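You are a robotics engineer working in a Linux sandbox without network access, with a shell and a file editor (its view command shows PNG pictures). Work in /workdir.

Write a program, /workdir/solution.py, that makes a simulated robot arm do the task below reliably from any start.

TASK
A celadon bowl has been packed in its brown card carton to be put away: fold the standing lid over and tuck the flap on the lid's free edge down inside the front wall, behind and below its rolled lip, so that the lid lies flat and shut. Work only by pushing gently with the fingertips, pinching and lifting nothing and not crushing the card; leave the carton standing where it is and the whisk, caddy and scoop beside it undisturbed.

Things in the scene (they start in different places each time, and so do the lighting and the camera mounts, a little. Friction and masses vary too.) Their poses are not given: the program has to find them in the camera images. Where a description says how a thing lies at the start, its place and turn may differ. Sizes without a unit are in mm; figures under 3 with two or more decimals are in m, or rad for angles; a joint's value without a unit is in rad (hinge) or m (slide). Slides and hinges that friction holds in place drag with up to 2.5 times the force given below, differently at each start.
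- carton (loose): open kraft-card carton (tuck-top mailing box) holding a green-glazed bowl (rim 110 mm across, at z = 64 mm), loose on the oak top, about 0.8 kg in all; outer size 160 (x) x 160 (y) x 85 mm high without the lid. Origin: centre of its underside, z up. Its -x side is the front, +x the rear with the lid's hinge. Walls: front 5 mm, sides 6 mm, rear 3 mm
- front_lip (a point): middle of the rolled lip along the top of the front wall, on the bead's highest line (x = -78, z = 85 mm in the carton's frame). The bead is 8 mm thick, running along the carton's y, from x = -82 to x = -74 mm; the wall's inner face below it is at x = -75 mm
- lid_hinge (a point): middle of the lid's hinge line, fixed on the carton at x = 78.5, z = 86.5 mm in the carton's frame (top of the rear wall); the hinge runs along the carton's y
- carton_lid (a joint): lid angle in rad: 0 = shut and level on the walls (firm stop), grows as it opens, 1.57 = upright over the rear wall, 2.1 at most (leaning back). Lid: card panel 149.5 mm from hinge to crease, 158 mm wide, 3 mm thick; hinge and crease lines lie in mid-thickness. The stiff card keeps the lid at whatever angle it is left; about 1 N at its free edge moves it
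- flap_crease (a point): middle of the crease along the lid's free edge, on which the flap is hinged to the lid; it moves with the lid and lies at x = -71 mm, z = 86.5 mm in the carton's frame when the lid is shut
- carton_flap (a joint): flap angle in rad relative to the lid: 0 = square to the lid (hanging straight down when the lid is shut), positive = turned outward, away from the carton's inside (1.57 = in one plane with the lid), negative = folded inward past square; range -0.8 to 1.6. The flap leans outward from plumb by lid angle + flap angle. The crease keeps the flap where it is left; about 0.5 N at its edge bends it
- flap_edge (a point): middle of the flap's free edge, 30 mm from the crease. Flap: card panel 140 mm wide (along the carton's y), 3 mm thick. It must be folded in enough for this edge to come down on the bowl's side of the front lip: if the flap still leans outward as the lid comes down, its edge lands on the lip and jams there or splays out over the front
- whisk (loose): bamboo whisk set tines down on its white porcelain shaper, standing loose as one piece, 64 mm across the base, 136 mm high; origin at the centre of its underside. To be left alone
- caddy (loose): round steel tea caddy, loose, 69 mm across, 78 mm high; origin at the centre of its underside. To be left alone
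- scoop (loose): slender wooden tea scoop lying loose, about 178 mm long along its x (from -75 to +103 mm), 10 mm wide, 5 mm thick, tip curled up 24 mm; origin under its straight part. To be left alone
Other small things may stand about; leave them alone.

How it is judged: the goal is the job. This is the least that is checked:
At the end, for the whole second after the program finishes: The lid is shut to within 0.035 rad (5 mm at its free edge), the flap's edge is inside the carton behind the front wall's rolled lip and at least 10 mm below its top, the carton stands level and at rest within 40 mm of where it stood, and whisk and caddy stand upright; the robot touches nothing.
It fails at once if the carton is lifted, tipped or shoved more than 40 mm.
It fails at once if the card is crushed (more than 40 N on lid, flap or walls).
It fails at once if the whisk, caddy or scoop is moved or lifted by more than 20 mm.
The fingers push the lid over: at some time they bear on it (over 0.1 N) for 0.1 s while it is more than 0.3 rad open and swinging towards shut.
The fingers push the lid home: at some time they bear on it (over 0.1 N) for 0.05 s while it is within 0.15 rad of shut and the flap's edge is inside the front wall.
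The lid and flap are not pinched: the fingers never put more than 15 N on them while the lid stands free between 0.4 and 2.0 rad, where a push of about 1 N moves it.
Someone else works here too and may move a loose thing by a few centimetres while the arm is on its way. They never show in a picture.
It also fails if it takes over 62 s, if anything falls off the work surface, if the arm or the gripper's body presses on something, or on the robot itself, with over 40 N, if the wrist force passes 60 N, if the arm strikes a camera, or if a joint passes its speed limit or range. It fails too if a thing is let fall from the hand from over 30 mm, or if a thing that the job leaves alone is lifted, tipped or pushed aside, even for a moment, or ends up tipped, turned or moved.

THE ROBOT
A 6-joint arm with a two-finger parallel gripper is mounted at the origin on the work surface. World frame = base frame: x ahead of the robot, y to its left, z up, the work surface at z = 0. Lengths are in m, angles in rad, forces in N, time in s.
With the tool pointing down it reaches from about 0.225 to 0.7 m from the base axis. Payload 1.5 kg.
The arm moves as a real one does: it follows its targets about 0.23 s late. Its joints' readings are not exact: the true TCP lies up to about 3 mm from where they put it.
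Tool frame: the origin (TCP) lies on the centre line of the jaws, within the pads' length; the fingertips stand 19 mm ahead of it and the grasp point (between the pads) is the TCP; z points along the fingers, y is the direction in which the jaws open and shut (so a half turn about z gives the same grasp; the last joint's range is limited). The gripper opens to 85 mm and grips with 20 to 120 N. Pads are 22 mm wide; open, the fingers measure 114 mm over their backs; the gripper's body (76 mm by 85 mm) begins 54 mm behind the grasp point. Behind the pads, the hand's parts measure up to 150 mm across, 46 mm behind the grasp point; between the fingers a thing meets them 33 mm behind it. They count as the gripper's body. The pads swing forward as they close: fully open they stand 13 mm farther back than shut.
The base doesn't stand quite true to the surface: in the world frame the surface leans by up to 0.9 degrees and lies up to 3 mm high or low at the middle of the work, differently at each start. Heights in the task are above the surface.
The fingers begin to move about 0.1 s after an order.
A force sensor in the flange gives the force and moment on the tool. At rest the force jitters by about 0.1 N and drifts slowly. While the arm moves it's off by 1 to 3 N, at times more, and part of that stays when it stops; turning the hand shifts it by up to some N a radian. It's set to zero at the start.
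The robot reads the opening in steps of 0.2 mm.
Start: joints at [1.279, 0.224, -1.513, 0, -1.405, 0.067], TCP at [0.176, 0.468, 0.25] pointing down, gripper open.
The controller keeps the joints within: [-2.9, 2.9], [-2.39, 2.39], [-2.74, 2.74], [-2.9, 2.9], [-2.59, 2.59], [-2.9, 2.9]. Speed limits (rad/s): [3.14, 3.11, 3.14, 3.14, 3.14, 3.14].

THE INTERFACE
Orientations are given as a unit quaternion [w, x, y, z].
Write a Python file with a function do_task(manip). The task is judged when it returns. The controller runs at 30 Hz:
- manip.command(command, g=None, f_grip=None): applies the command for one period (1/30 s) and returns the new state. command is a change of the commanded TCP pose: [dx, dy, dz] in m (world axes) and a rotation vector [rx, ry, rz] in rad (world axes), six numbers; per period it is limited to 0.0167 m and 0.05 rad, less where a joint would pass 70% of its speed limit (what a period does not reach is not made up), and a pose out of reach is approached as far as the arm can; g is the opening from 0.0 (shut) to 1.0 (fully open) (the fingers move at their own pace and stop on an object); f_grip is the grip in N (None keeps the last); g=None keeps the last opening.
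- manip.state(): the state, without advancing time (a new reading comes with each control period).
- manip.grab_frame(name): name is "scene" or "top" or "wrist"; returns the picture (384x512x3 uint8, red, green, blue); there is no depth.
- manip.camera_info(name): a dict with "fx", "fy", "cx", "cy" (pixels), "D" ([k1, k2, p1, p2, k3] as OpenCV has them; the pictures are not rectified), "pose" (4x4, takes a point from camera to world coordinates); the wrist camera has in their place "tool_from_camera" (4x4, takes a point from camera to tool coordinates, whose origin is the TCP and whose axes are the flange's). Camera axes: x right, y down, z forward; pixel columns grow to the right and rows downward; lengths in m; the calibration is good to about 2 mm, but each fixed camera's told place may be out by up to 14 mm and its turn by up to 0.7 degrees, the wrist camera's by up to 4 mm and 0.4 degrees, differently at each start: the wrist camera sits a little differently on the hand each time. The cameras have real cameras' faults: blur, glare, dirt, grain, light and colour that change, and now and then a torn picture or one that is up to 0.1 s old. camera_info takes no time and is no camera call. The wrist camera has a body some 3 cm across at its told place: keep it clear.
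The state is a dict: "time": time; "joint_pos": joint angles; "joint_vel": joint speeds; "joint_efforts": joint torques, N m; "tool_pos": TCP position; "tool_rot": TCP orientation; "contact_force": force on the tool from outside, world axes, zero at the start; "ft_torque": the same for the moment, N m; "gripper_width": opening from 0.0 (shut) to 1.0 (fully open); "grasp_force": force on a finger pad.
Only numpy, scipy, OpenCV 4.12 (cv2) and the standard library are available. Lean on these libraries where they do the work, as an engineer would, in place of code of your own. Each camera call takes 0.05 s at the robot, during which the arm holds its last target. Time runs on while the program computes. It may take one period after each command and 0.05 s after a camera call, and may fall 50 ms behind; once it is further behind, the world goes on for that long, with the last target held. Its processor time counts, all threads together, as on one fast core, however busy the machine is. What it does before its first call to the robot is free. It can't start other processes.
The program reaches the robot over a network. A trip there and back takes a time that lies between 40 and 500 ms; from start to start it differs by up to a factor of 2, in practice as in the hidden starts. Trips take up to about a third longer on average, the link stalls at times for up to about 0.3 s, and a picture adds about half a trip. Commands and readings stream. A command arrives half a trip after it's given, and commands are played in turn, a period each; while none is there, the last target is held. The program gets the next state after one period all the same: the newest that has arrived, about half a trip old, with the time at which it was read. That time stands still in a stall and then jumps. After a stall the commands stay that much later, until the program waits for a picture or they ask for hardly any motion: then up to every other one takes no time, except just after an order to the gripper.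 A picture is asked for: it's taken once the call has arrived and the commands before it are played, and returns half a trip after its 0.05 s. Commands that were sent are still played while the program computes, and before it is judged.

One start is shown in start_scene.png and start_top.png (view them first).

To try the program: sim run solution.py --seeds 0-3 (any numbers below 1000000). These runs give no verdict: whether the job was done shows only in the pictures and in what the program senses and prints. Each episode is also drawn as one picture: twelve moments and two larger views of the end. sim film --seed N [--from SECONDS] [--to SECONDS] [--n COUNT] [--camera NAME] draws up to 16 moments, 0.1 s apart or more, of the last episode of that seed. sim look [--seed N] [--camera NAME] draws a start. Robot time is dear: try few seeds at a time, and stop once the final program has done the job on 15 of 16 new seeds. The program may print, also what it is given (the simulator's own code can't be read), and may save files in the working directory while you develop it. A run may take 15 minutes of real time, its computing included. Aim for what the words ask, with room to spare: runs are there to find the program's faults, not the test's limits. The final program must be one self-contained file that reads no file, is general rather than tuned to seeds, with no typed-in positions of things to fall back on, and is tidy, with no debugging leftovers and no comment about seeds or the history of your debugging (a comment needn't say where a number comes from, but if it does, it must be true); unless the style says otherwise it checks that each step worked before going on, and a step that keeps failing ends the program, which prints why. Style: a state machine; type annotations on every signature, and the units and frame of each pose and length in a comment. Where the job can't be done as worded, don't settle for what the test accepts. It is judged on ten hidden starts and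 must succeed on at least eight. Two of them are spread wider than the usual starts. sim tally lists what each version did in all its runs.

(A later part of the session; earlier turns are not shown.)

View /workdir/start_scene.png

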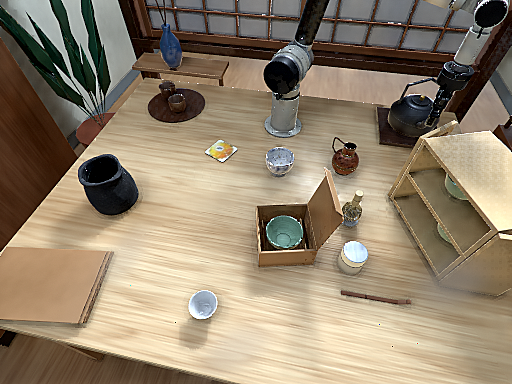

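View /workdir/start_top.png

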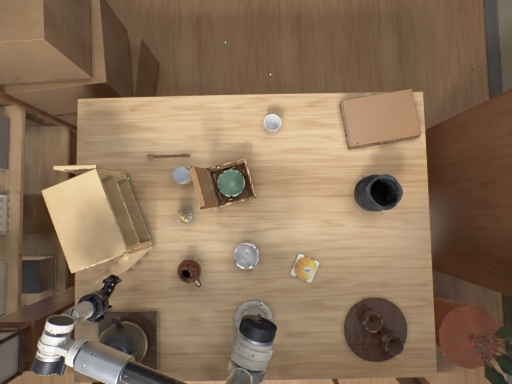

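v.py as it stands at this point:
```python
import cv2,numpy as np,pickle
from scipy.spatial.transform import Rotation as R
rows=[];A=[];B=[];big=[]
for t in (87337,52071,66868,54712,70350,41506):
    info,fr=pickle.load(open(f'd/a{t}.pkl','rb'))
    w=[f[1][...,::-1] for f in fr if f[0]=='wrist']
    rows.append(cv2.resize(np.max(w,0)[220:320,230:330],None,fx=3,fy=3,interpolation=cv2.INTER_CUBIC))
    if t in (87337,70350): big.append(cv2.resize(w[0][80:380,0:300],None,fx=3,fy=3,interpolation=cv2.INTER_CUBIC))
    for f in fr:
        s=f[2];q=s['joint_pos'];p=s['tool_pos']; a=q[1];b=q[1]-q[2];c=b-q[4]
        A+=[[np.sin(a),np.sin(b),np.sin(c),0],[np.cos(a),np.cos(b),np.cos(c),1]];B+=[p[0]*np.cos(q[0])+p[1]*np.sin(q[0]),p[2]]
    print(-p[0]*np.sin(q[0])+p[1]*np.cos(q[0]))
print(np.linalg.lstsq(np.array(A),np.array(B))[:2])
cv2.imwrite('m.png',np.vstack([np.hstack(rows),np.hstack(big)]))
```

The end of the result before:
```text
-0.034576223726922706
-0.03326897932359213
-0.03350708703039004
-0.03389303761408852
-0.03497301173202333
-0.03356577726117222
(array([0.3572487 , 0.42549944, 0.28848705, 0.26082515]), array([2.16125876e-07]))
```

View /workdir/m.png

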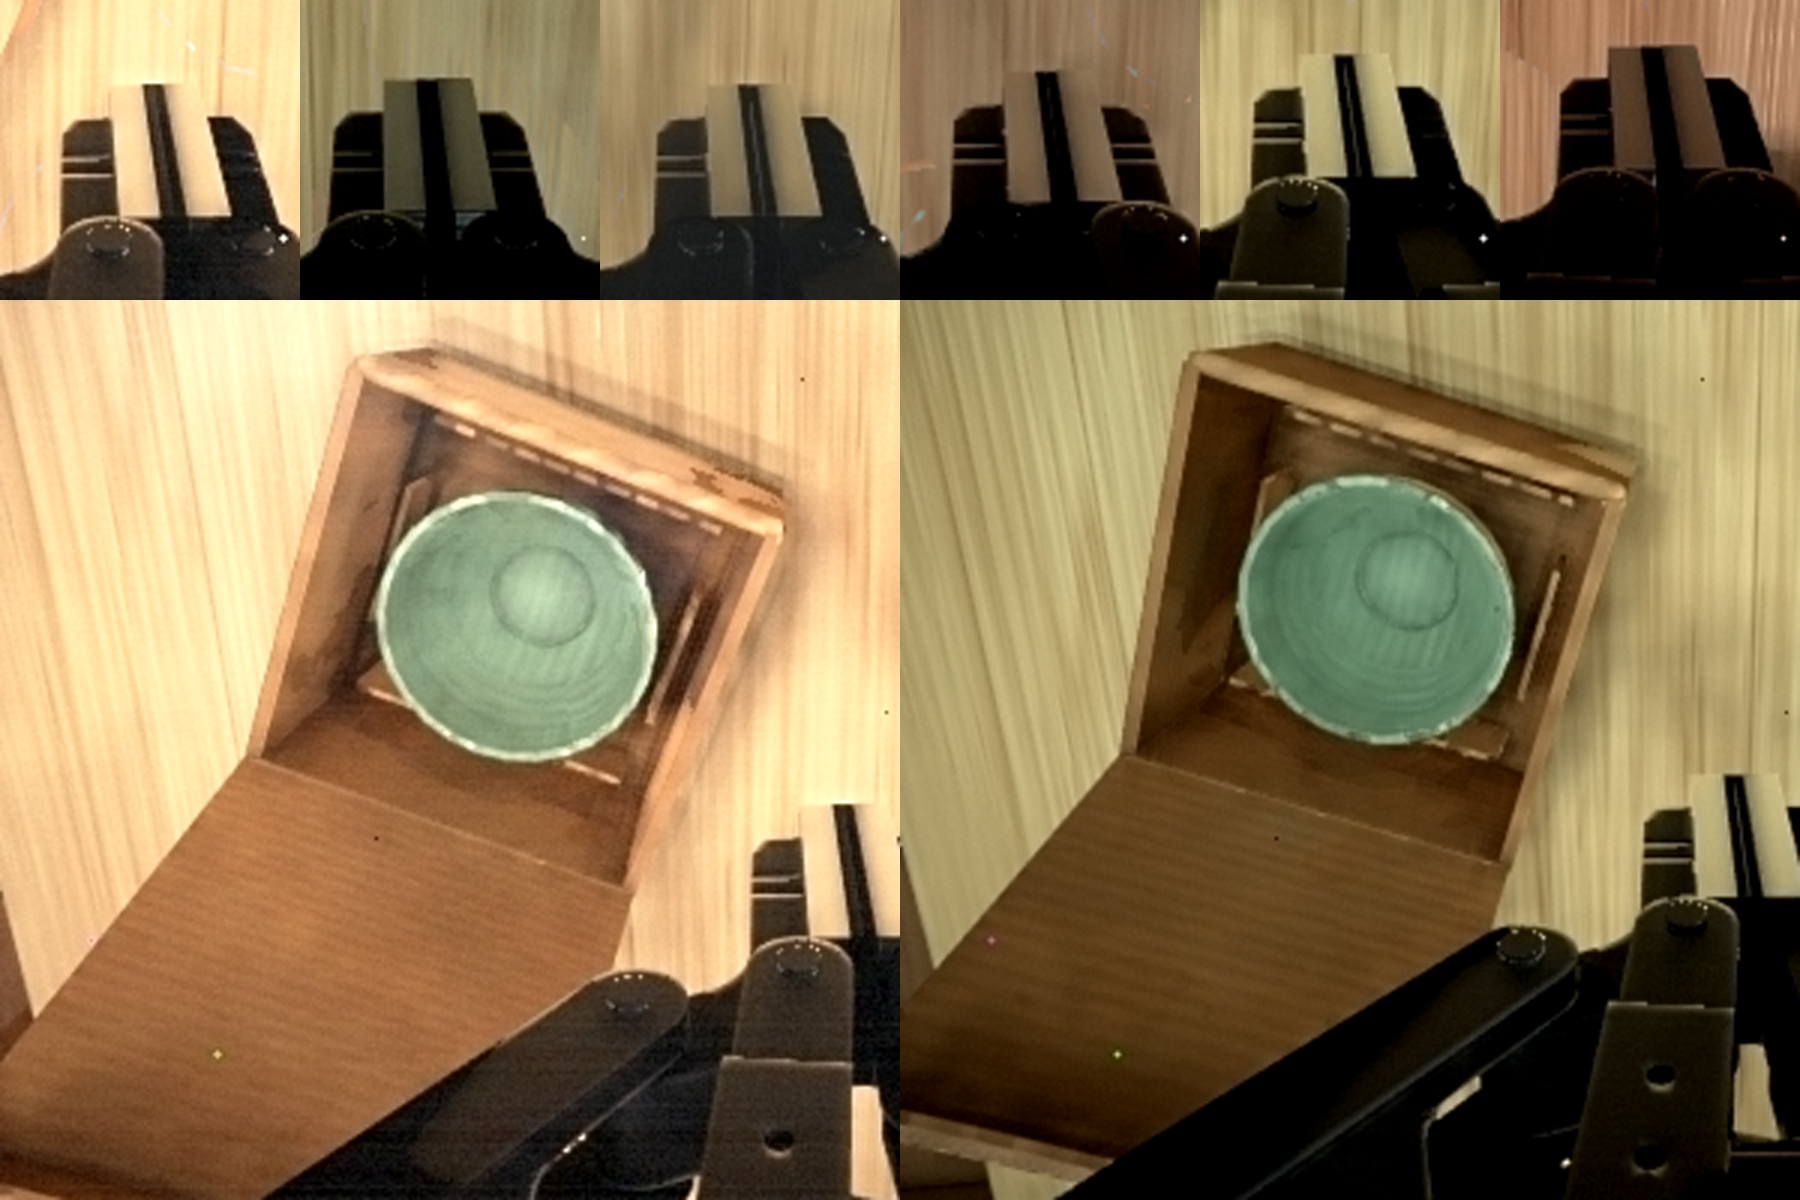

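```bash
cd /workdir; cat > solution.py <<'E'
"""Shut a tuck-top carton with the shut fingertips.

The lid is swung part of the way over, the flap is folded in past square, and the lid is
pressed home. Before and after each push an edge model of the carton is fitted to wrist
pictures, and the measured lid and flap angles choose the next state.

Lengths are in m, angles in rad, forces in N and times in s; px are picture pixels. Frames:
  world   the robot's base, z up
  carton  centre of its underside, +x to the hinge, z up
  lid     on the hinge; the carton's axes turned about y by the lid angle
  flap    on the crease; the carton's axes turned about y by lid angle + flap angle
  tool    on the TCP, z along the fingers, +x to the wrist camera's side
"""
from dataclasses import dataclass
from enum import Enum, auto
from itertools import combinations, product
from typing import Any, Callable, Optional, Sequence

import cv2
import numpy as np
from scipy.optimize import minimize
from scipy.spatial.transform import Rotation

Array = np.ndarray

# ---------------------------------------------------------------- the carton
# A carton pose is six numbers: origin (m, world), yaw (rad, world), lid and flap angles (rad).
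X, Y, Z, YAW, LID, FLAP = range(6)
HINGE = np.array([0.0785, 0.0, 0.0865])  # m, carton frame
LID_LENGTH, LID_HALF_WIDTH = 0.1495, 0.079  # m, lid frame
FLAP_LENGTH, FLAP_HALF_WIDTH = 0.030, 0.070  # m, flap frame
HALF_CARD = 0.0015  # m, half the thickness of lid and flap
BOWL_RADIUS, BOWL_HEIGHT = 0.055, 0.064  # m, carton frame: the rim
LID_RANGE, FLAP_RANGE = (0.0, 2.1), (-0.8, 1.6)  # rad
BODY_PART, LID_PART, FLAP_PART = range(3)
# Boxes as (low corner, high corner), m, in the frame of their part.
BODY_BOX = np.array([[-0.080, -0.080, 0.0], [0.080, 0.080, 0.085]])
LID_BOX = np.array([[-LID_LENGTH, -LID_HALF_WIDTH, -HALF_CARD], [0.0, LID_HALF_WIDTH, HALF_CARD]])
FLAP_BOX = np.array([[-HALF_CARD, -FLAP_HALF_WIDTH, -FLAP_LENGTH], [HALF_CARD, FLAP_HALF_WIDTH, 0.0]])
MOUTH = np.array([[-0.0745, -0.074], [0.077, 0.074]])  # m, carton frame: the opening's corners

# ---------------------------------------------------------------- the robot
PERIOD = 1 / 30  # s
TIP_AHEAD = 0.019  # m, tool z: TCP to fingertips
PAD_HALF_WIDTH = 0.011  # m, tool x
SHOULDER = np.array([0.0, 0.0, 0.261])  # m, world
WRIST_TO_TIP = 0.3075  # m, tool z
ARM_REACH = 0.755  # m, shoulder to wrist, with the elbow still bent
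LAST_JOINT_RANGE = 2.7  # rad, the part of it that is used
TURN_SPEED = 0.8  # rad/s
# What the shut hand may cover of the wrist picture, px.
HAND_OUTLINE = np.array([[30, 384], [185, 280], [236, 276], [238, 236], [258, 224], [304, 224],
                         [322, 238], [334, 278], [385, 282], [512, 352], [512, 384]])

# ---------------------------------------------------------------- the job
TRAVEL_HEIGHT = 0.34  # m, world z of the fingertips, well above a standing lid and flap
TRAVEL_SPEED, NEAR_SPEED, PUSH_SPEED = 0.22, 0.10, 0.05  # m/s
FOLD_SPEED, TUCK_SPEED, SEAT_SPEED = 0.03, 0.015, 0.003  # m/s
CLEARANCE = 0.03  # m, from the card when passing it
AJAR = 0.65  # rad, lid angle at which the flap is folded
AJAR_MOST = 0.9  # rad
FLAP_GOAL = -0.32  # rad, between landing on the lip (-0.05) and on the bowl (-0.5)
FLAP_FOLDED = -0.15  # rad, the least fold that is accepted
LIP_LEVEL = 0.24  # rad, lid angle at which the flap's edge is just above the lip
BUMP_FORCE, SEAT_FORCE = 9.0, 4.0  # N
TIME_LIMIT = 60.0  # s


class StepFailed(Exception):
    """The job cannot go on; the message says why."""


# ================================================================ geometry
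def turn_y(v: Array, angle: Any) -> Array:
    """Vectors (..., 3) turned about y by angles (rad) that broadcast against them."""
    c, s = np.cos(angle), np.sin(angle)
    x, y, z = v[..., 0], v[..., 1], v[..., 2]
    return np.stack(np.broadcast_arrays(c * x + s * z, y, c * z - s * x), -1)


def part_frames(poses: Array) -> tuple[Array, Array]:
    """World axes (n, 3, 3, 3) and origins (n, 3, 3; m) of body, lid and flap for n poses."""
    lid = poses[:, LID]
    pitch = np.stack([0 * lid, lid, lid + poses[:, FLAP]], 1)
    angles = np.stack([np.repeat(poses[:, YAW], 3), pitch.ravel()], 1)
    axes = Rotation.from_euler("ZY", angles).as_matrix().reshape(-1, 3, 3, 3)
    hinge = poses[:, :3] + axes[:, BODY_PART] @ HINGE
    crease = hinge - LID_LENGTH * axes[:, LID_PART, :, 0]
    return axes, np.stack([poses[:, :3], hinge, crease], 1)


def to_world(pose: Array, points: Any) -> Array:
    """Points (m) from the carton frame to the world."""
    return Rotation.from_euler("z", pose[YAW]).apply(points) + pose[:3]


def on_lid(lid: float, radius: float) -> Array:
    """Point (m, carton frame) of the lid's outer face, radius (m) from the hinge."""
    return HINGE + turn_y(np.array([-radius, 0.0, HALF_CARD]), lid)


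def on_flap(lid: float, flap: float, radius: float) -> Array:
    """Point (m, carton frame) of the flap's outer face, radius (m) from the crease."""
    crease = HINGE + turn_y(np.array([-LID_LENGTH, 0.0, 0.0]), lid)
    return crease + turn_y(np.array([-HALF_CARD, 0.0, -radius]), lid + flap)


def card_bounds(pose: Array) -> Array:
    """Rearmost x and highest z (m, carton frame) of the card, as a point."""
    return np.max([HINGE, on_lid(pose[LID], LID_LENGTH),
                   on_flap(pose[LID], pose[FLAP], FLAP_LENGTH)], 0)


def wrap(angle: float) -> float:
    """The same angle (rad) within half a turn of zero."""
    return (angle + np.pi) % (2 * np.pi) - np.pi


# ================================================================ edge model
def edge_samples(start: Any, end: Any, normal_a: Any, normal_b: Any) -> list[Array]:
    """Cut an edge (m, part frame) into rows of (middle, span, the normals of its two faces)."""
    whole = np.subtract(end, start)
    count = max(1, round(np.linalg.norm(whole) / 0.008))
    return [np.array([start + (i + 0.5) / count * whole, whole / count, normal_a, normal_b])
            for i in range(count)]


def box_samples(box: Array, joined: Sequence[tuple[int, int]]) -> list[Array]:
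    """Edge samples of a box (m, part frame), without those of its joined (axis, side) faces."""
    rows = []
    for (a, b), side_a, side_b in product(combinations(range(3), 2), (0, 1), (0, 1)):
        ends = box.copy()
        ends[:, a], ends[:, b] = box[side_a, a], box[side_b, b]
        is_long = np.ptp(ends, axis=0).max() > 4 * HALF_CARD
        if is_long and (a, side_a) not in joined and (b, side_b) not in joined:
            rows += edge_samples(*ends, np.eye(3)[a] * (2 * side_a - 1), np.eye(3)[b] * (2 * side_b - 1))
    return rows


def build_model() -> list[Array]:
    """Edge samples (k, 4, 3) of body, lid and flap, each in its own frame."""
    ex, ey, ez = np.eye(3)
    (x0, y0), (x1, y1), top = *MOUTH, BODY_BOX[1, 2]
    body = box_samples(BODY_BOX, [])
    for row in body:  # the rolled lip stands proud of the front wall
        if row[2, 0] < 0 < row[3, 2]:
            row[0] += [-0.0015, 0.0, -0.002]
    body += edge_samples([x0, y0, top - 0.002], [x0, y1, top - 0.002], ez, ex)
    body += edge_samples([x0, y0, top], [x1, y0, top], ez, ey)
    body += edge_samples([x0, y1, top], [x1, y1, top], ez, -ey)
    rim = [[BOWL_RADIUS * np.cos(a), BOWL_RADIUS * np.sin(a), BOWL_HEIGHT - 0.001]
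           for a in np.linspace(0, 2 * np.pi, 41)]
    for start, end in zip(rim, rim[1:]):
        body += edge_samples(start, end, ez, ez)
    lid = box_samples(LID_BOX, [(0, 0), (0, 1)])
    crease = np.array([-LID_LENGTH - 0.0005, 0.0, 0.001])
    lid += edge_samples(crease - LID_HALF_WIDTH * ey, crease + LID_HALF_WIDTH * ey, ez, -ez)
    return [np.array(rows, np.float32) for rows in (body, lid, box_samples(FLAP_BOX, [(2, 1)]))]


MODEL = build_model()


def hidden_by(part: int, points: Array, eye: Array) -> Array:
    """Whether a part stands between points and an eye (m, both in that part's frame)."""
    axis, level, box = ((2, BODY_BOX[1, 2] - 0.003, BODY_BOX), (2, 0.0, LID_BOX), (0, 0.0, FLAP_BOX))[part]
    others = [a for a in range(3) if a != axis]
    ray = eye - points
    share = (level - points[..., axis]) / (ray[..., axis] + 1e-9)
    hit = (points + share[..., None] * ray)[..., others]
    within = ((hit > box[0, others]) & (hit < box[1, others])).all(-1)
    if part == BODY_PART:  # what lies inside is seen through the mouth only
        within ^= ((points[..., :2] > MOUTH[0]) & (points[..., :2] < MOUTH[1])).all(-1)
    return within & (share > 0) & (share < 1)


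# ================================================================ pictures
class View:
    """A picture with its camera's intrinsics and pose (4x4, camera to world, m)."""

    def __init__(self, picture: Array, info: dict, pose: Array) -> None:
        self.picture, self.info, self.pose = picture, info, pose
        self.edge_maps: list[Array] = []

    def project(self, points: Array) -> Array:
        """Pixels (..., 2) of points (m, world)."""
        pose, info = self.pose.astype(points.dtype), self.info
        seen = (points - pose[:3, 3]) @ pose[:3, :3]
        depth = np.maximum(seen[..., 2], 0.01)
        x, y = seen[..., 0] / depth, seen[..., 1] / depth
        k1, k2, _, _, k3 = map(float, info["D"])
        r2 = np.minimum(x * x + y * y, 1.2)
        gain = 1 + r2 * (k1 + r2 * (k2 + r2 * k3))
        return np.stack([float(info["fx"]) * gain * x + float(info["cx"]),
                         float(info["fy"]) * gain * y + float(info["cy"])], -1).astype(np.float32)


def look_up(image: Array, pixels: Array) -> Array:
    """Values of an image at pixels (n, k, 2); zero outside it."""
    return cv2.remap(image, pixels, None, cv2.INTER_LINEAR)


FREE_OF_HAND = cv2.fillPoly(np.ones((384, 512), np.float32), [HAND_OUTLINE.astype(np.int32)], 0)
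EDGE_BLURS = (4.0, 2.0, 0.9)  # px, coarse to fine


def make_edge_maps(picture: Array) -> list[Array]:
    """Edge strength times (cos, sin) of twice the gradient's direction, at each blur."""
    root = np.sqrt(cv2.GaussianBlur(picture.astype(np.float32), (0, 0), 0.7) + 4)
    red, green, blue = cv2.split(root / np.median(root[:224:4, ::4], axis=(0, 1)))
    grey = (red + green + blue) / 3
    tensor = np.zeros((*grey.shape, 2), np.float32)
    for channel in (grey, 2.5 * (red - green), 1.5 * (green - blue)):
        gx, gy = (cv2.Sobel(channel, cv2.CV_32F, *order, scale=1 / 8) for order in ((1, 0), (0, 1)))
        tensor += cv2.merge([gx * gx - gy * gy, 2 * gx * gy])
    slope = np.sqrt(np.hypot(tensor[..., 0], tensor[..., 1]))
    tensor /= ((slope + 0.01) * (slope + 0.03))[..., None]
    # Taking off the local mean silences the wood's grain.
    return [(cv2.GaussianBlur(tensor, (0, 0), blur) - cv2.GaussianBlur(tensor, (0, 0), 3 + 2 * blur))
            * FREE_OF_HAND[..., None] * max(1.0, blur / 1.3) for blur in EDGE_BLURS]


def find_bowl(views: Sequence[View]) -> Optional[Array]:
    """Centre (m, world x and y) of the bowl-sized patch that is green in every view."""
    step = 0.005  # m
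    xs, ys = np.meshgrid(np.arange(0.15, 0.9, step), np.arange(-0.6, 0.6, step))
    plane = np.stack([xs, ys, np.full_like(xs, BOWL_HEIGHT)], -1)
    shares = []
    for view in views:
        red, green, blue = cv2.split(np.log(cv2.GaussianBlur(view.picture.astype(np.float32), (0, 0), 1.5) + 10))
        cool, leafy = green - red, 2 * green - red - blue
        is_green = (cool > np.median(cool) + 0.15) & (leafy > np.median(leafy) + 0.1)
        flat = look_up(is_green.astype(np.float32), view.project(plane))
        shares.append(cv2.GaussianBlur(flat, (0, 0), 0.6 * BOWL_RADIUS / step))
    share = np.prod(shares, 0) ** (1 / len(views))
    return plane.reshape(-1, 3)[share.argmax(), :2] if share.max() > 0.12 else None


def calibrate_mount(picture: Array, info: dict) -> Array:
    """The wrist camera's mount (4x4, camera to tool, m), shifted to agree with the fingertips.

    The landmark is the end of the dark seam between the shut pads.
    """
    mount = np.array(info["tool_from_camera"], float)
    tip = np.array([PAD_HALF_WIDTH, 0.0, TIP_AHEAD])  # m, tool frame
    told = View(picture, info, mount).project(tip)
    # The fingers' dark parts, px from the landmark: the seam and the two finger backs.
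    shapes = ([[-3, 0], [3, 0], [8, 30], [1, 30]],
              [[-24, 11], [-14, 11], [-13, 30], [-30, 30], [-29, 17]],
              [[19, 11], [27, 11], [33, 17], [38, 30], [23, 30]])
    origin, search = np.array([36, 8]), 18  # px
    template = np.ones((38, 80), np.float32)
    cv2.fillPoly(template, [(origin + shape).astype(np.int32) for shape in shapes], 0)
    u, v = np.round(told).astype(int) - origin - search
    window = picture[v:v + 38 + 2 * search, u:u + 80 + 2 * search].mean(2, dtype=np.float32)
    match = cv2.matchTemplate(np.log(window + 10), template, cv2.TM_CCOEFF_NORMED)
    _, likeness, _, place = cv2.minMaxLoc(match)
    if likeness > 0.6:
        found = origin + place + [u, v - 0.5]
        depth = (tip - mount[:3, 3]) @ mount[:3, 2]
        mount[:3, 3] -= mount[:3, :2] @ ((found - told) / [info["fx"], info["fy"]] * depth)
    return mount


# ================================================================ fitting the model
ALL_PARTS = (BODY_PART, LID_PART, FLAP_PART)
POSE_STEP = np.array([0.001, 0.001, 0.002, 0.01, 0.008, 0.05])  # m and rad worth about a pixel
PRIOR_SPREAD = np.array([0.05, 0.05, 0.004, 0.5, 0.25, 0.4])  # m and rad


def place_part(frames: tuple[Array, Array], part: int, points: Array) -> Array:
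    """Points (k, 3; m, part frame) in the world (n, k, 3), for n sets of frames."""
    axes, origins = (f[:, part].astype(np.float32) for f in frames)
    return points @ axes.transpose(0, 2, 1) + origins[:, None]


def edge_weights(frames: tuple[Array, Array], part: int, view: View) -> Array:
    """How well each edge sample should show (n, k): outlines best, hidden edges not at all."""
    axes, origins = (f.astype(np.float32) for f in frames)
    eyes = (view.pose[:3, 3].astype(np.float32) - origins)[:, :, None] @ axes
    middle, span, normal_a, normal_b = MODEL[part].transpose(1, 0, 2)
    sight = eyes[:, part] - middle
    sight /= np.linalg.norm(sight, axis=-1, keepdims=True)
    facing_a, facing_b, along = (np.einsum("nkj,kj->nk", sight, v) for v in (normal_a, normal_b, span))
    weights = np.array([0.0, 1.0, 0.5])[(facing_a > 0).astype(int) + (facing_b > 0)]
    weights *= 100 * np.sqrt(np.maximum((span ** 2).sum(1) - along ** 2, 0))  # cm across the sight line
    if part == FLAP_PART:  # seen edge-on, it must not claim the crease's edge a second time
        weights *= np.clip(np.abs(sight[..., 0]) / 0.2, 0.3, 1)
    points = place_part(frames, part, middle)
    for other in ALL_PARTS:
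        if other != part or part == BODY_PART:
            weights *= ~hidden_by(other, (points - origins[:, other, None]) @ axes[:, other], eyes[:, other])
    return weights


def edge_responses(frames: tuple[Array, Array], part: int, view: View, level: int) -> Array:
    """Strength (n, k) of the picture's edges that run along each edge sample."""
    middle, span = MODEL[part][:, 0], MODEL[part][:, 1]
    pixels = view.project(place_part(frames, part, middle))
    du, dv = np.moveaxis(view.project(place_part(frames, part, middle + span)) - pixels, -1, 0)
    found = look_up(view.edge_maps[level], pixels)
    return (found[..., 0] * (dv * dv - du * du) - found[..., 1] * 2 * du * dv) / (du * du + dv * dv + 1e-6)


def weigh(poses: Array, views: Sequence[View], parts: Sequence[int]) -> list[tuple[View, int, Array]]:
    """The edge weights of some parts in every view."""
    frames = part_frames(poses)
    return [(view, part, edge_weights(frames, part, view)) for view in views for part in parts]


def score(poses: Array, weighed: Sequence[tuple[View, int, Array]], level: int, prior: Array) -> Array:
    """Edge length (cm) that each pose explains, less a mild cost for straying from the prior."""
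    frames = part_frames(poses)
    explained = sum((weights * edge_responses(frames, part, view, level)).sum(1)
                    for view, part, weights in weighed)
    return explained - 0.5 * np.log1p(((poses - prior) / PRIOR_SPREAD) ** 2).sum(1)


def pose_grid(pose: Array, values: dict[int, Array]) -> Array:
    """Copies of a pose with every combination of the given values of some entries."""
    combos = np.stack(np.meshgrid(*values.values()), -1).reshape(-1, len(values))
    poses = np.tile(pose, (len(combos), 1))
    poses[:, list(values)] = combos
    return poses


def polish(pose: Array, views: Sequence[View], parts: Sequence[int], level: int, prior: Array) -> Array:
    """The nearest pose that scores best."""
    weighed = weigh(pose[None], views, parts)
    probes = 0.4 * np.vstack([np.zeros(6), np.eye(6), -np.eye(6)])

    def cost(steps: Array) -> tuple[float, Array]:
        values = -score(pose + (steps + probes) * POSE_STEP, weighed, level, prior)
        return values[0], (values[1:7] - values[7:]) / 0.8

    best = minimize(cost, np.zeros(6), jac=True, method="L-BFGS-B", bounds=[(-8, 8)] * 6,
                    options={"maxfun": 12, "maxls": 4, "ftol": 1e-4})
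    return pose + best.x * POSE_STEP


def search_body(pose: Array, views: Sequence[View], shift: float, turn: float) -> Array:
    """The body's best pose within a shift (m, world x and y) and a turn (rad)."""
    shifts = np.linspace(-shift, shift, 2 * round(shift / 0.006) + 1)
    turns = np.linspace(-turn, turn, 2 * round(turn / 0.08) + 1)
    poses = pose_grid(pose, {X: pose[X] + shifts, Y: pose[Y] + shifts, YAW: pose[YAW] + turns})
    best = poses[score(poses, weigh(pose[None], views, [BODY_PART]), 0, pose).argmax()]
    return polish(best, views, [BODY_PART], 1, pose)


def best_of(poses: Array, views: Sequence[View], parts: Sequence[int], level: int, prior: Array) -> Array:
    """The pose that scores best, each with its own hidden edges."""
    return poses[score(poses, weigh(poses, views, parts), level, prior).argmax()]


def search_angles(pose: Array, views: Sequence[View], prior: Array) -> Array:
    """Find lid and flap over their whole ranges, then polish the whole pose."""
    flaps, moving = np.arange(*FLAP_RANGE, 0.1), [LID_PART, FLAP_PART]
    pose = best_of(pose_grid(pose, {LID: np.arange(*LID_RANGE, 0.015)}), views, [LID_PART], 0, prior)
    lids = np.unique(np.clip(pose[LID] + np.arange(-0.24, 0.25, 0.02), *LID_RANGE))
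    pose = best_of(pose_grid(pose, {LID: lids, FLAP: flaps}), views, moving, 0, prior)
    pose = polish(pose, views, ALL_PARTS, 1, prior)
    pose = best_of(pose_grid(pose, {FLAP: np.arange(*FLAP_RANGE, 0.04)}), views, [FLAP_PART], 1, prior)
    return polish(pose, views, ALL_PARTS, 2, prior)


def support(pose: Array, views: Sequence[View], parts: Sequence[int] = ALL_PARTS) -> float:
    """Mean edge strength along the edges that should be in the pictures; 0 if none show."""
    frames, found, expected = part_frames(pose[None]), 0.0, 1.0
    for view, part, weights in weigh(pose[None], views, parts):
        found += (weights * edge_responses(frames, part, view, 2)).sum()
        pixels = view.project(place_part(frames, part, MODEL[part][:, 0]))
        expected += (weights * look_up(FREE_OF_HAND, pixels)).sum()
    return float(found / expected)


def locate_carton(bowl: Array, views: Sequence[View]) -> Array:
    """The carton's pose, knowing only where the bowl is (m, world x and y)."""
    found = []
    for yaw in np.arange(8) * np.pi / 4:
        prior = np.array([*bowl, 0.0, yaw, np.pi / 2, 0.5])
        pose = search_body(prior, views, 0.018, np.pi / 8)
        lids = pose_grid(pose, {LID: np.arange(AJAR_MOST, LID_RANGE[1], 0.02)})
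        found.append(best_of(lids, views, [LID_PART], 0, prior))
    found.sort(key=lambda p: -score(p[None], weigh(p[None], views, [BODY_PART, LID_PART]), 0, p)[0])
    return max((search_angles(p, views, p) for p in found[:2]), key=lambda p: support(p, views))


def track_carton(expected: Array, views: Sequence[View]) -> Array:
    """The carton's pose near the expected one, allowing that somebody has moved it."""
    starts = [expected]
    moved = search_body(expected, views, 0.054, 0.32)
    if np.abs((moved - expected) / POSE_STEP).max() > 4:
        starts.append(moved)
    return max((search_angles(p, views, expected) for p in starts), key=lambda p: support(p, views))


# ================================================================ the arm
def hand_rotation(target: Array) -> Rotation:
    """Tool orientation (world) for a hand target; leans outward where the reach asks for it."""
    tip, yaw, pitch = target[:3], target[3], target[4]
    down = Rotation.from_euler("ZYX", [yaw, pitch, np.pi])
    axis = np.array([tip[1], -tip[0], 0.0]) / np.hypot(tip[0], tip[1])
    leans = np.linspace(0.7, 0.0, 15)
    wrists = tip - Rotation.from_rotvec(leans[:, None] * axis).apply(down.apply([0, 0, WRIST_TO_TIP]))
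    lean = np.interp(ARM_REACH, np.linalg.norm(wrists - SHOULDER, axis=1), leans)
    return Rotation.from_rotvec(lean * axis) * down


class Arm:
    """Moves the shut hand between hand targets.

    A hand target is five numbers: the middle of the fingertips (m, world), the heading of the
    tool's x (rad, world) and the hand's pitch towards that heading (rad).
    """

    def __init__(self, manip: Any) -> None:
        self.manip = manip
        state = manip.state()
        self.tcp = np.array(state["tool_pos"])  # m, world, as commanded
        self.rotation = Rotation.from_quat(np.roll(state["tool_rot"], -1))  # world, as commanded
        axes = self.rotation.as_matrix()
        self.target = np.array([*(self.tcp + TIP_AHEAD * axes[:, 2]), np.arctan2(axes[1, 0], axes[0, 0]), 0.0])

    def tool_pose(self) -> Array:
        """The measured tool pose (4x4, tool to world, m)."""
        state, pose = self.manip.state(), np.eye(4)
        pose[:3, :3] = Rotation.from_quat(np.roll(state["tool_rot"], -1)).as_matrix()
        pose[:3, 3] = state["tool_pos"]
        return pose

    def tip(self) -> Array:
        """The measured middle of the fingertips (m, world)."""
        return self.tool_pose()[:3] @ [0.0, 0.0, TIP_AHEAD, 1.0]

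    def force(self) -> Array:
        """The force on the tool (N, world), with the sensor's offset still in it."""
        return np.array(self.manip.state()["contact_force"])

    def step(self, target: Array) -> None:
        """Command a hand target for one period."""
        rotation = hand_rotation(target)
        tcp = target[:3] - rotation.apply([0.0, 0.0, TIP_AHEAD])
        self.manip.command([*(tcp - self.tcp), *(rotation * self.rotation.inv()).as_rotvec()], g=0.0, f_grip=20.0)
        self.tcp, self.rotation, self.target = tcp, rotation, target

    def move(self, targets: Sequence[Array], speed: float, force_limit: float = np.inf) -> bool:
        """Pass through hand targets at speed (m/s); False if stopped by a change of force (N)."""
        path = np.vstack([self.target, *targets])
        legs = np.diff(path, axis=0)
        leg_times = np.maximum(np.linalg.norm(legs[:, :3], axis=1) / speed, np.abs(legs[:, 3:]).max(1) / TURN_SPEED)
        times = np.concatenate([[0.0], np.cumsum(leg_times + 1e-6)])
        pace = np.convolve(np.ones(int(np.ceil(times[-1] / PERIOD))), np.ones(8))  # ramps at both ends
        offset = self.force()
        for time in np.cumsum(pace) / pace.sum() * times[-1]:
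            self.step(np.array([np.interp(time, times, column) for column in path.T]))
            if np.linalg.norm(self.force() - offset) > force_limit:
                return False
        return True

    def rise(self, height: float) -> None:
        """Go straight up until the fingertips are at least at height (m, world)."""
        if self.target[2] < height:
            self.move([np.array([*self.target[:2], height, *self.target[3:]])], TRAVEL_SPEED)

    def settle(self) -> None:
        """Wait until the arm has arrived and is still."""
        for _ in range(round(3.0 / PERIOD)):
            self.step(self.target)
            miss = np.linalg.norm(self.tip() - self.target[:3])  # m
            if miss < 0.004 and np.abs(self.manip.state()["joint_vel"]).max() < 0.015:
                return
        if miss > 0.008:
            raise StepFailed(f"the arm stays {1000 * miss:.0f} mm from its target")


# ================================================================ the state machine
class State(Enum):
    FIND = auto()
    SURVEY = auto()
    APPROACH = auto()
    SWING = auto()
    INSPECT = auto()
    FOLD = auto()
    PRESS = auto()
    DONE = auto()


@dataclass
class Step:
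    """What a state does, how many tries it has left and the time (s) to allow for one."""
    run: Callable[[], State]
    tries: int
    duration: float


MIN_SUPPORT = 0.12


class CartonCloser:
    """Each state acts, notes its outcome and returns the next state."""

    def __init__(self, manip: Any) -> None:
        self.manip = manip
        self.arm = Arm(manip)
        self.camera = manip.camera_info("wrist")
        self.mount: Optional[Array] = None  # 4x4, camera to tool, m
        self.bowl = np.full(2, np.nan)  # m, world x and y
        self.pose = np.full(6, np.nan)  # the carton's pose
        self.seated = False  # whether the lid's stop was felt at the height of the walls
        self.outcome = "not started"

    def run(self) -> None:
        """Step through the states until the carton is shut."""
        steps = {State.FIND: Step(self.find, 4, 1.0), State.SURVEY: Step(self.survey, 3, 7.0),
                 State.APPROACH: Step(self.approach, 4, 5.0), State.SWING: Step(self.swing, 3, 6.0),
                 State.INSPECT: Step(self.inspect, 9, 4.0), State.FOLD: Step(self.fold, 3, 5.0),
                 State.PRESS: Step(self.press, 2, 9.0)}
        state = State.FIND
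        while state is not State.DONE:
            step, name = steps[state], state.name
            if step.tries == 0:
                raise StepFailed(f"{name} keeps failing ({self.outcome})")
            if self.manip.state()["time"] + step.duration > TIME_LIMIT:
                raise StepFailed(f"no time left for {name} ({self.outcome})")
            step.tries -= 1
            state = step.run()
            print(f"{self.manip.state()['time']:5.1f} s {name}: {self.outcome}")

    # ------------------------------------------------------------ helpers
    def hand_at(self, point: Any, corner: int = 0, pitch: float = 0.0) -> Array:
        """Hand target, camera to the carton's front, with the fingertips on a point.

        The point is in m in the carton frame; corner picks the fingertips' front edge (-1),
        middle (0) or rear edge (+1); pitch (rad) leans the hand to the front.
        """
        tip = to_world(self.pose, point - turn_y(np.array([corner * PAD_HALF_WIDTH, 0.0, 0.0]), -pitch))
        bearing = np.arctan2(tip[1], tip[0])
        twist = np.clip(wrap(self.pose[YAW] + np.pi - bearing), -LAST_JOINT_RANGE, LAST_JOINT_RANGE)
        return np.array([*tip, bearing + twist, pitch])

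    def safe_height(self) -> float:
        """Fingertip height (m, world) that clears lid and flap."""
        return self.pose[Z] + card_bounds(self.pose)[2] + CLEARANCE

    def go_over(self, target: Array) -> None:
        """Travel above the card to a hand target, or to the safe height over it."""
        heights = np.maximum([self.arm.target[2], target[2]], self.safe_height())
        path = np.array([self.arm.target, target])
        path[:, 2] = heights
        self.arm.move(path, TRAVEL_SPEED)

    def look(self) -> View:
        """A wrist picture taken at rest."""
        self.arm.settle()
        picture = self.manip.grab_frame("wrist")
        if self.mount is None:
            self.mount = calibrate_mount(picture, self.camera)
        view = View(picture, self.camera, self.arm.tool_pose() @ self.mount)
        view.edge_maps = make_edge_maps(picture)
        return view

    def adopt(self, pose: Array, views: Sequence[View]) -> bool:
        """Take a fitted pose as the carton's if the pictures bear it out."""
        fit = support(pose, views)
        if fit < MIN_SUPPORT:
            self.outcome = f"the carton's edges are not recognised (fit {fit:.2f})"
            return False
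        self.pose = pose
        self.outcome = (f"carton at ({pose[X]:.4f}, {pose[Y]:.4f}, {pose[Z]:.4f}) m, yaw {wrap(pose[YAW]):.3f}, "
                        f"lid {pose[LID]:.3f}, flap {pose[FLAP]:.2f} rad (fit {fit:.2f})")
        return True

    # ------------------------------------------------------------ states
    def find(self) -> State:
        """Find the green bowl with the fixed cameras."""
        infos = {name: self.manip.camera_info(name) for name in ("top", "scene")}
        bowl = find_bowl([View(self.manip.grab_frame(name), info, np.array(info["pose"]))
                          for name, info in infos.items()])
        if bowl is None:
            self.outcome = "no green bowl in the fixed cameras"
            return State.FIND
        self.bowl, self.outcome = bowl, f"bowl at ({bowl[0]:.3f}, {bowl[1]:.3f}) m"
        return State.SURVEY

    def survey(self) -> State:
        """Carry the wrist camera over the bowl and find the carton around it."""
        self.arm.rise(TRAVEL_HEIGHT)
        bearing = np.arctan2(self.bowl[1], self.bowl[0])
        place = self.bowl * (1 - 0.06 / np.linalg.norm(self.bowl))  # m, world: the camera is farther out
        self.arm.move([np.array([*place, TRAVEL_HEIGHT, bearing, 0.0])], TRAVEL_SPEED)
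        views = [self.look()]
        bowl = find_bowl(views)
        if bowl is None:
            self.outcome = "no green bowl in the wrist camera"
            return State.FIND
        self.bowl = bowl
        return State.APPROACH if self.adopt(locate_carton(bowl, views), views) else State.SURVEY

    def behind_lid(self) -> Array:
        """Hand target clear behind the lid, a little below its free edge."""
        height = on_lid(self.pose[LID], LID_LENGTH)[2] - 0.014  # m, carton frame
        return self.hand_at([card_bounds(self.pose)[0] + CLEARANCE, 0.0, height], corner=-1)

    def approach(self) -> State:
        """Lower the fingertips behind the lid, checking before and after where the carton is."""
        self.go_over(self.behind_lid())
        views = [self.look()]
        if not self.adopt(track_carton(self.pose, views), views):
            return State.SURVEY
        self.go_over(self.behind_lid())
        if not self.arm.move([self.behind_lid()], NEAR_SPEED, BUMP_FORCE):
            self.outcome = "bumped into something behind the lid"
            return State.SURVEY
        views = [self.look()]
        return State.SWING if self.adopt(track_carton(self.pose, views), views) else State.SURVEY

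    def swing(self) -> State:
        """Push the lid over until it is ajar.

        The fingertips slide towards the hinge on the way, so their friction holds the carton down.
        """
        radii = np.linspace(LID_LENGTH - 0.012, LID_LENGTH - 0.028, 20)  # m from the hinge
        arc = [self.hand_at(on_lid(lid, radius), corner=-1)
               for lid, radius in zip(np.linspace(self.pose[LID], AJAR, 20), radii)]
        if self.arm.move(arc, PUSH_SPEED, BUMP_FORCE):
            self.pose[LID], self.outcome = AJAR, "lid pushed over"
        else:
            self.outcome = "the lid resists"
        return State.INSPECT

    def inspect(self) -> State:
        """Measure lid and flap from two sides and choose what is left to do."""
        crease = on_lid(self.pose[LID], LID_LENGTH)
        views = []
        for offset in ([0.04, -0.05, 0.09], [0.01, 0.05, 0.09]):  # m, carton frame
            self.go_over(self.hand_at(crease + offset))
            views.append(self.look())
        if not self.adopt(track_carton(self.pose, views), views):
            return State.INSPECT
        if self.pose[LID] > AJAR_MOST:
            return State.APPROACH
        if self.pose[LID] < 0.1:
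            if self.pose[FLAP] > 0.5:
                raise StepFailed("the flap lies outside the front wall")
            return State.DONE if self.seated else State.PRESS
        return State.FOLD if self.pose[FLAP] > FLAP_FOLDED else State.PRESS

    def fold(self) -> State:
        """Come down on the flap and sweep it round its crease, in past square."""
        lid = self.pose[LID]
        pitch = float(np.clip(AJAR - lid, 0.0, 0.3))  # keeps the fingers' side off the crease
        level = np.pi / 2 - lid  # rad, flap angle at which it points straight ahead
        radius = FLAP_LENGTH - 0.005  # m from the crease
        points = [on_flap(lid, level, 0.014) + [0.0, 0.0, FLAP_LENGTH + 0.006]]  # m, carton frame
        points += [on_flap(lid, flap, radius) for flap in np.linspace(level, FLAP_GOAL, 12)]
        path = [self.hand_at(point, corner=1, pitch=pitch) for point in points]
        self.go_over(path[0])
        if self.arm.move(path, FOLD_SPEED, BUMP_FORCE):
            self.arm.settle()
            self.pose[FLAP], self.outcome = FLAP_GOAL, "flap pushed in"
        else:
            self.outcome = "the flap resists"
        away = to_world(self.pose, [-0.02, 0.0, 0.008]) - self.pose[:3]  # m, world
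        self.arm.move([self.arm.target + [*away, 0.0, 0.0]], NEAR_SPEED)
        return State.INSPECT

    def press(self) -> State:
        """Push the lid down, slowly past the lip, and creep on until its stop is felt."""
        def on_top(lid: float) -> Array:
            return self.hand_at(on_lid(lid, LID_LENGTH - 0.02 + 0.012 * lid), corner=-1)

        start = self.pose[LID] + 0.08  # rad
        self.go_over(on_top(start))
        free = (self.arm.move([on_top(lid) for lid in np.linspace(start, min(start, LIP_LEVEL), 8)], PUSH_SPEED, BUMP_FORCE)
                and self.arm.move([on_top(0.035)], TUCK_SPEED, BUMP_FORCE))
        felt = not free or not self.arm.move([on_top(-0.06)], SEAT_SPEED, SEAT_FORCE)
        gap = self.arm.tip()[2] - on_top(0.0)[2]  # m above the top of a shut lid
        self.arm.rise(self.arm.target[2] + CLEARANCE)
        self.seated = felt and gap < 0.004
        self.pose[LID] = max(gap, 0.0) / LID_LENGTH
        self.outcome = f"{'stop' if felt else 'no stop'} felt at {1000 * gap:+.1f} mm from shut"
        return State.INSPECT


def do_task(manip: Any) -> None:
    """Shut the carton, or stop clear of it and say why not."""
    closer = CartonCloser(manip)
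    try:
        closer.run()
        print("The carton is shut.")
    except StepFailed as reason:
        print(f"Stopped: {reason}")
        closer.arm.rise(closer.arm.target[2] + CLEARANCE)
E
cat > viz.py <<'E'
import numpy as np,cv2
import solution as S
def draw(view,pose,k=2):
    im=cv2.resize(view.picture[...,::-1],None,fx=k,fy=k,interpolation=cv2.INTER_CUBIC)
    im=(255*(im/255.)**0.7).astype(np.uint8)
    fr=S.part_frames(pose[None])
    for _,p,w in S.weigh(pose[None],[view],S.ALL_PARTS):
        px=view.project(S.place_part(fr,p,S.MODEL[p][:,0]))[0]
        for q,ww in zip(px,w[0]):
            if ww>0: cv2.circle(im,tuple(int(round(c)) for c in (q+.5)*k-.5),1,[(255,0,0),(0,0,255),(0,255,0)][p],-1)
    return im
E
cat > t1.py <<'E'
import pickle,time,numpy as np,cv2,solution as S,viz
from scipy.spatial.transform import Rotation as R
np.set_printoptions(precision=4,suppress=True,linewidth=150)
ims=[]
for t in (87337,52071,66868,54712,70350,41506):
    info,fr=pickle.load(open(f'd/a{t}.pkl','rb'))
    print(t,S.find_bowl([S.View(f[1],info[f[0]],info[f[0]]['pose']) for f in fr[:2]]))
    for f in (fr[2],fr[4]):
        M=S.calibrate_mount(f[1],info['wrist']);T=np.eye(4);T[:3,:3]=R.from_quat(np.roll(f[2]['tool_rot'],-1)).as_matrix();T[:3,3]=f[2]['tool_pos']
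        t0=time.process_time()
        v=S.View(f[1],info['wrist'],T@M);v.edge_maps=S.make_edge_maps(f[1])
        b=S.find_bowl([v]);p=S.locate_carton(b,[v]);t1=time.process_time();p2=S.track_carton(p+[.03,-.02,0,.1,0,0],[v])
        print('  ',(M-info['wrist']['tool_from_camera'])[:3,3],b,p,round(S.support(p,[v]),3),round(t1-t0,2),round(time.process_time()-t1,2),np.abs(p2-p)[:4].max().round(4))
        ims.append(viz.draw(v,p,1))
cv2.imwrite('m.png',np.vstack([np.hstack(ims[i:i+4]) for i in (0,4,8)]))
E
python3 t1.py
```

View /workdir/m.png

```text
87337 [ 0.66 -0.06]
   [ 0.0044 -0.0002  0.0014] [ 0.665 -0.06 ] [ 0.663  -0.0609  0.0017  1.1831 -0.128   0.5784] 0.152 1.36 1.03 0.0009
   [ 0.0044 -0.0007  0.0014] [ 0.895 -0.085] [ 0.8969 -0.0845  0.0011  3.1342  1.7554  0.3239] 0.057 1.74 0.89 0.0875
52071 [ 0.49  -0.075]
   [0.0039 0.0039 0.0013] [ 0.485 -0.09 ] [ 0.4884 -0.0903 -0.0128  2.2208 -0.0315  0.5358] 0.179 1.18 0.82 0.0016
   [0.0039 0.0039 0.0013] [ 0.485 -0.09 ] [ 0.4829 -0.0904 -0.0105  2.211  -0.074   0.6086] 0.171 1.34 0.8 0.0005
66868 [ 0.585 -0.19 ]
   [0.0044 0.0007 0.0014] [ 0.57  -0.195] [ 0.5694 -0.1943 -0.0058  1.2658  1.7876  0.5503] 0.194 1.37 0.87 0.0011
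   [0.0057 0.0003 0.0019] [ 0.57  -0.195] [ 0.5712 -0.1919 -0.0056  2.8331  0.2762  0.0674] 0.164 1.59 0.86 0.0084
54712 [ 0.585 -0.23 ]
   [0.0027 0.0007 0.0009] [ 0.58  -0.225] [ 0.5761 -0.2247 -0.0066  0.2422 -0.0016  0.4872] 0.192 1.71 0.81 0.0024
   [0.0027 0.0007 0.0009] [ 0.58  -0.225] [ 0.5807 -0.2217 -0.0018  1.8112  0.0237  0.6923] 0.212 1.43 0.91 0.0001
70350 [ 0.665 -0.11 ]
   [0.0005 0.0012 0.0002] [ 0.675 -0.105] [ 0.6752 -0.1053 -0.0021  1.2601 -0.0693  0.6173] 0.184 1.6 1.02 0.0005
   [0.0005 0.0012 0.0002] [ 0.675 -0.105] [ 0.6775 -0.1059 -0.      1.2614 -0.0034 -0.0062] 0.171 1.84 0.95 0.0013
41506 [0.655 0.06 ]
   [-0.0008 -0.0002 -0.0003] [0.65  0.055] [ 0.6577  0.0606 -0.0147  1.4724 -0.0073  0.513 ] 0.16 1.6 1.0 0.0023
   [-0.0008 -0.0002 -0.0003] [0.655 0.055] [ 0.6523  0.0612 -0.0176  3.0532 -0.0072  0.2835] 0.192 1.63 0.98 0.001
```

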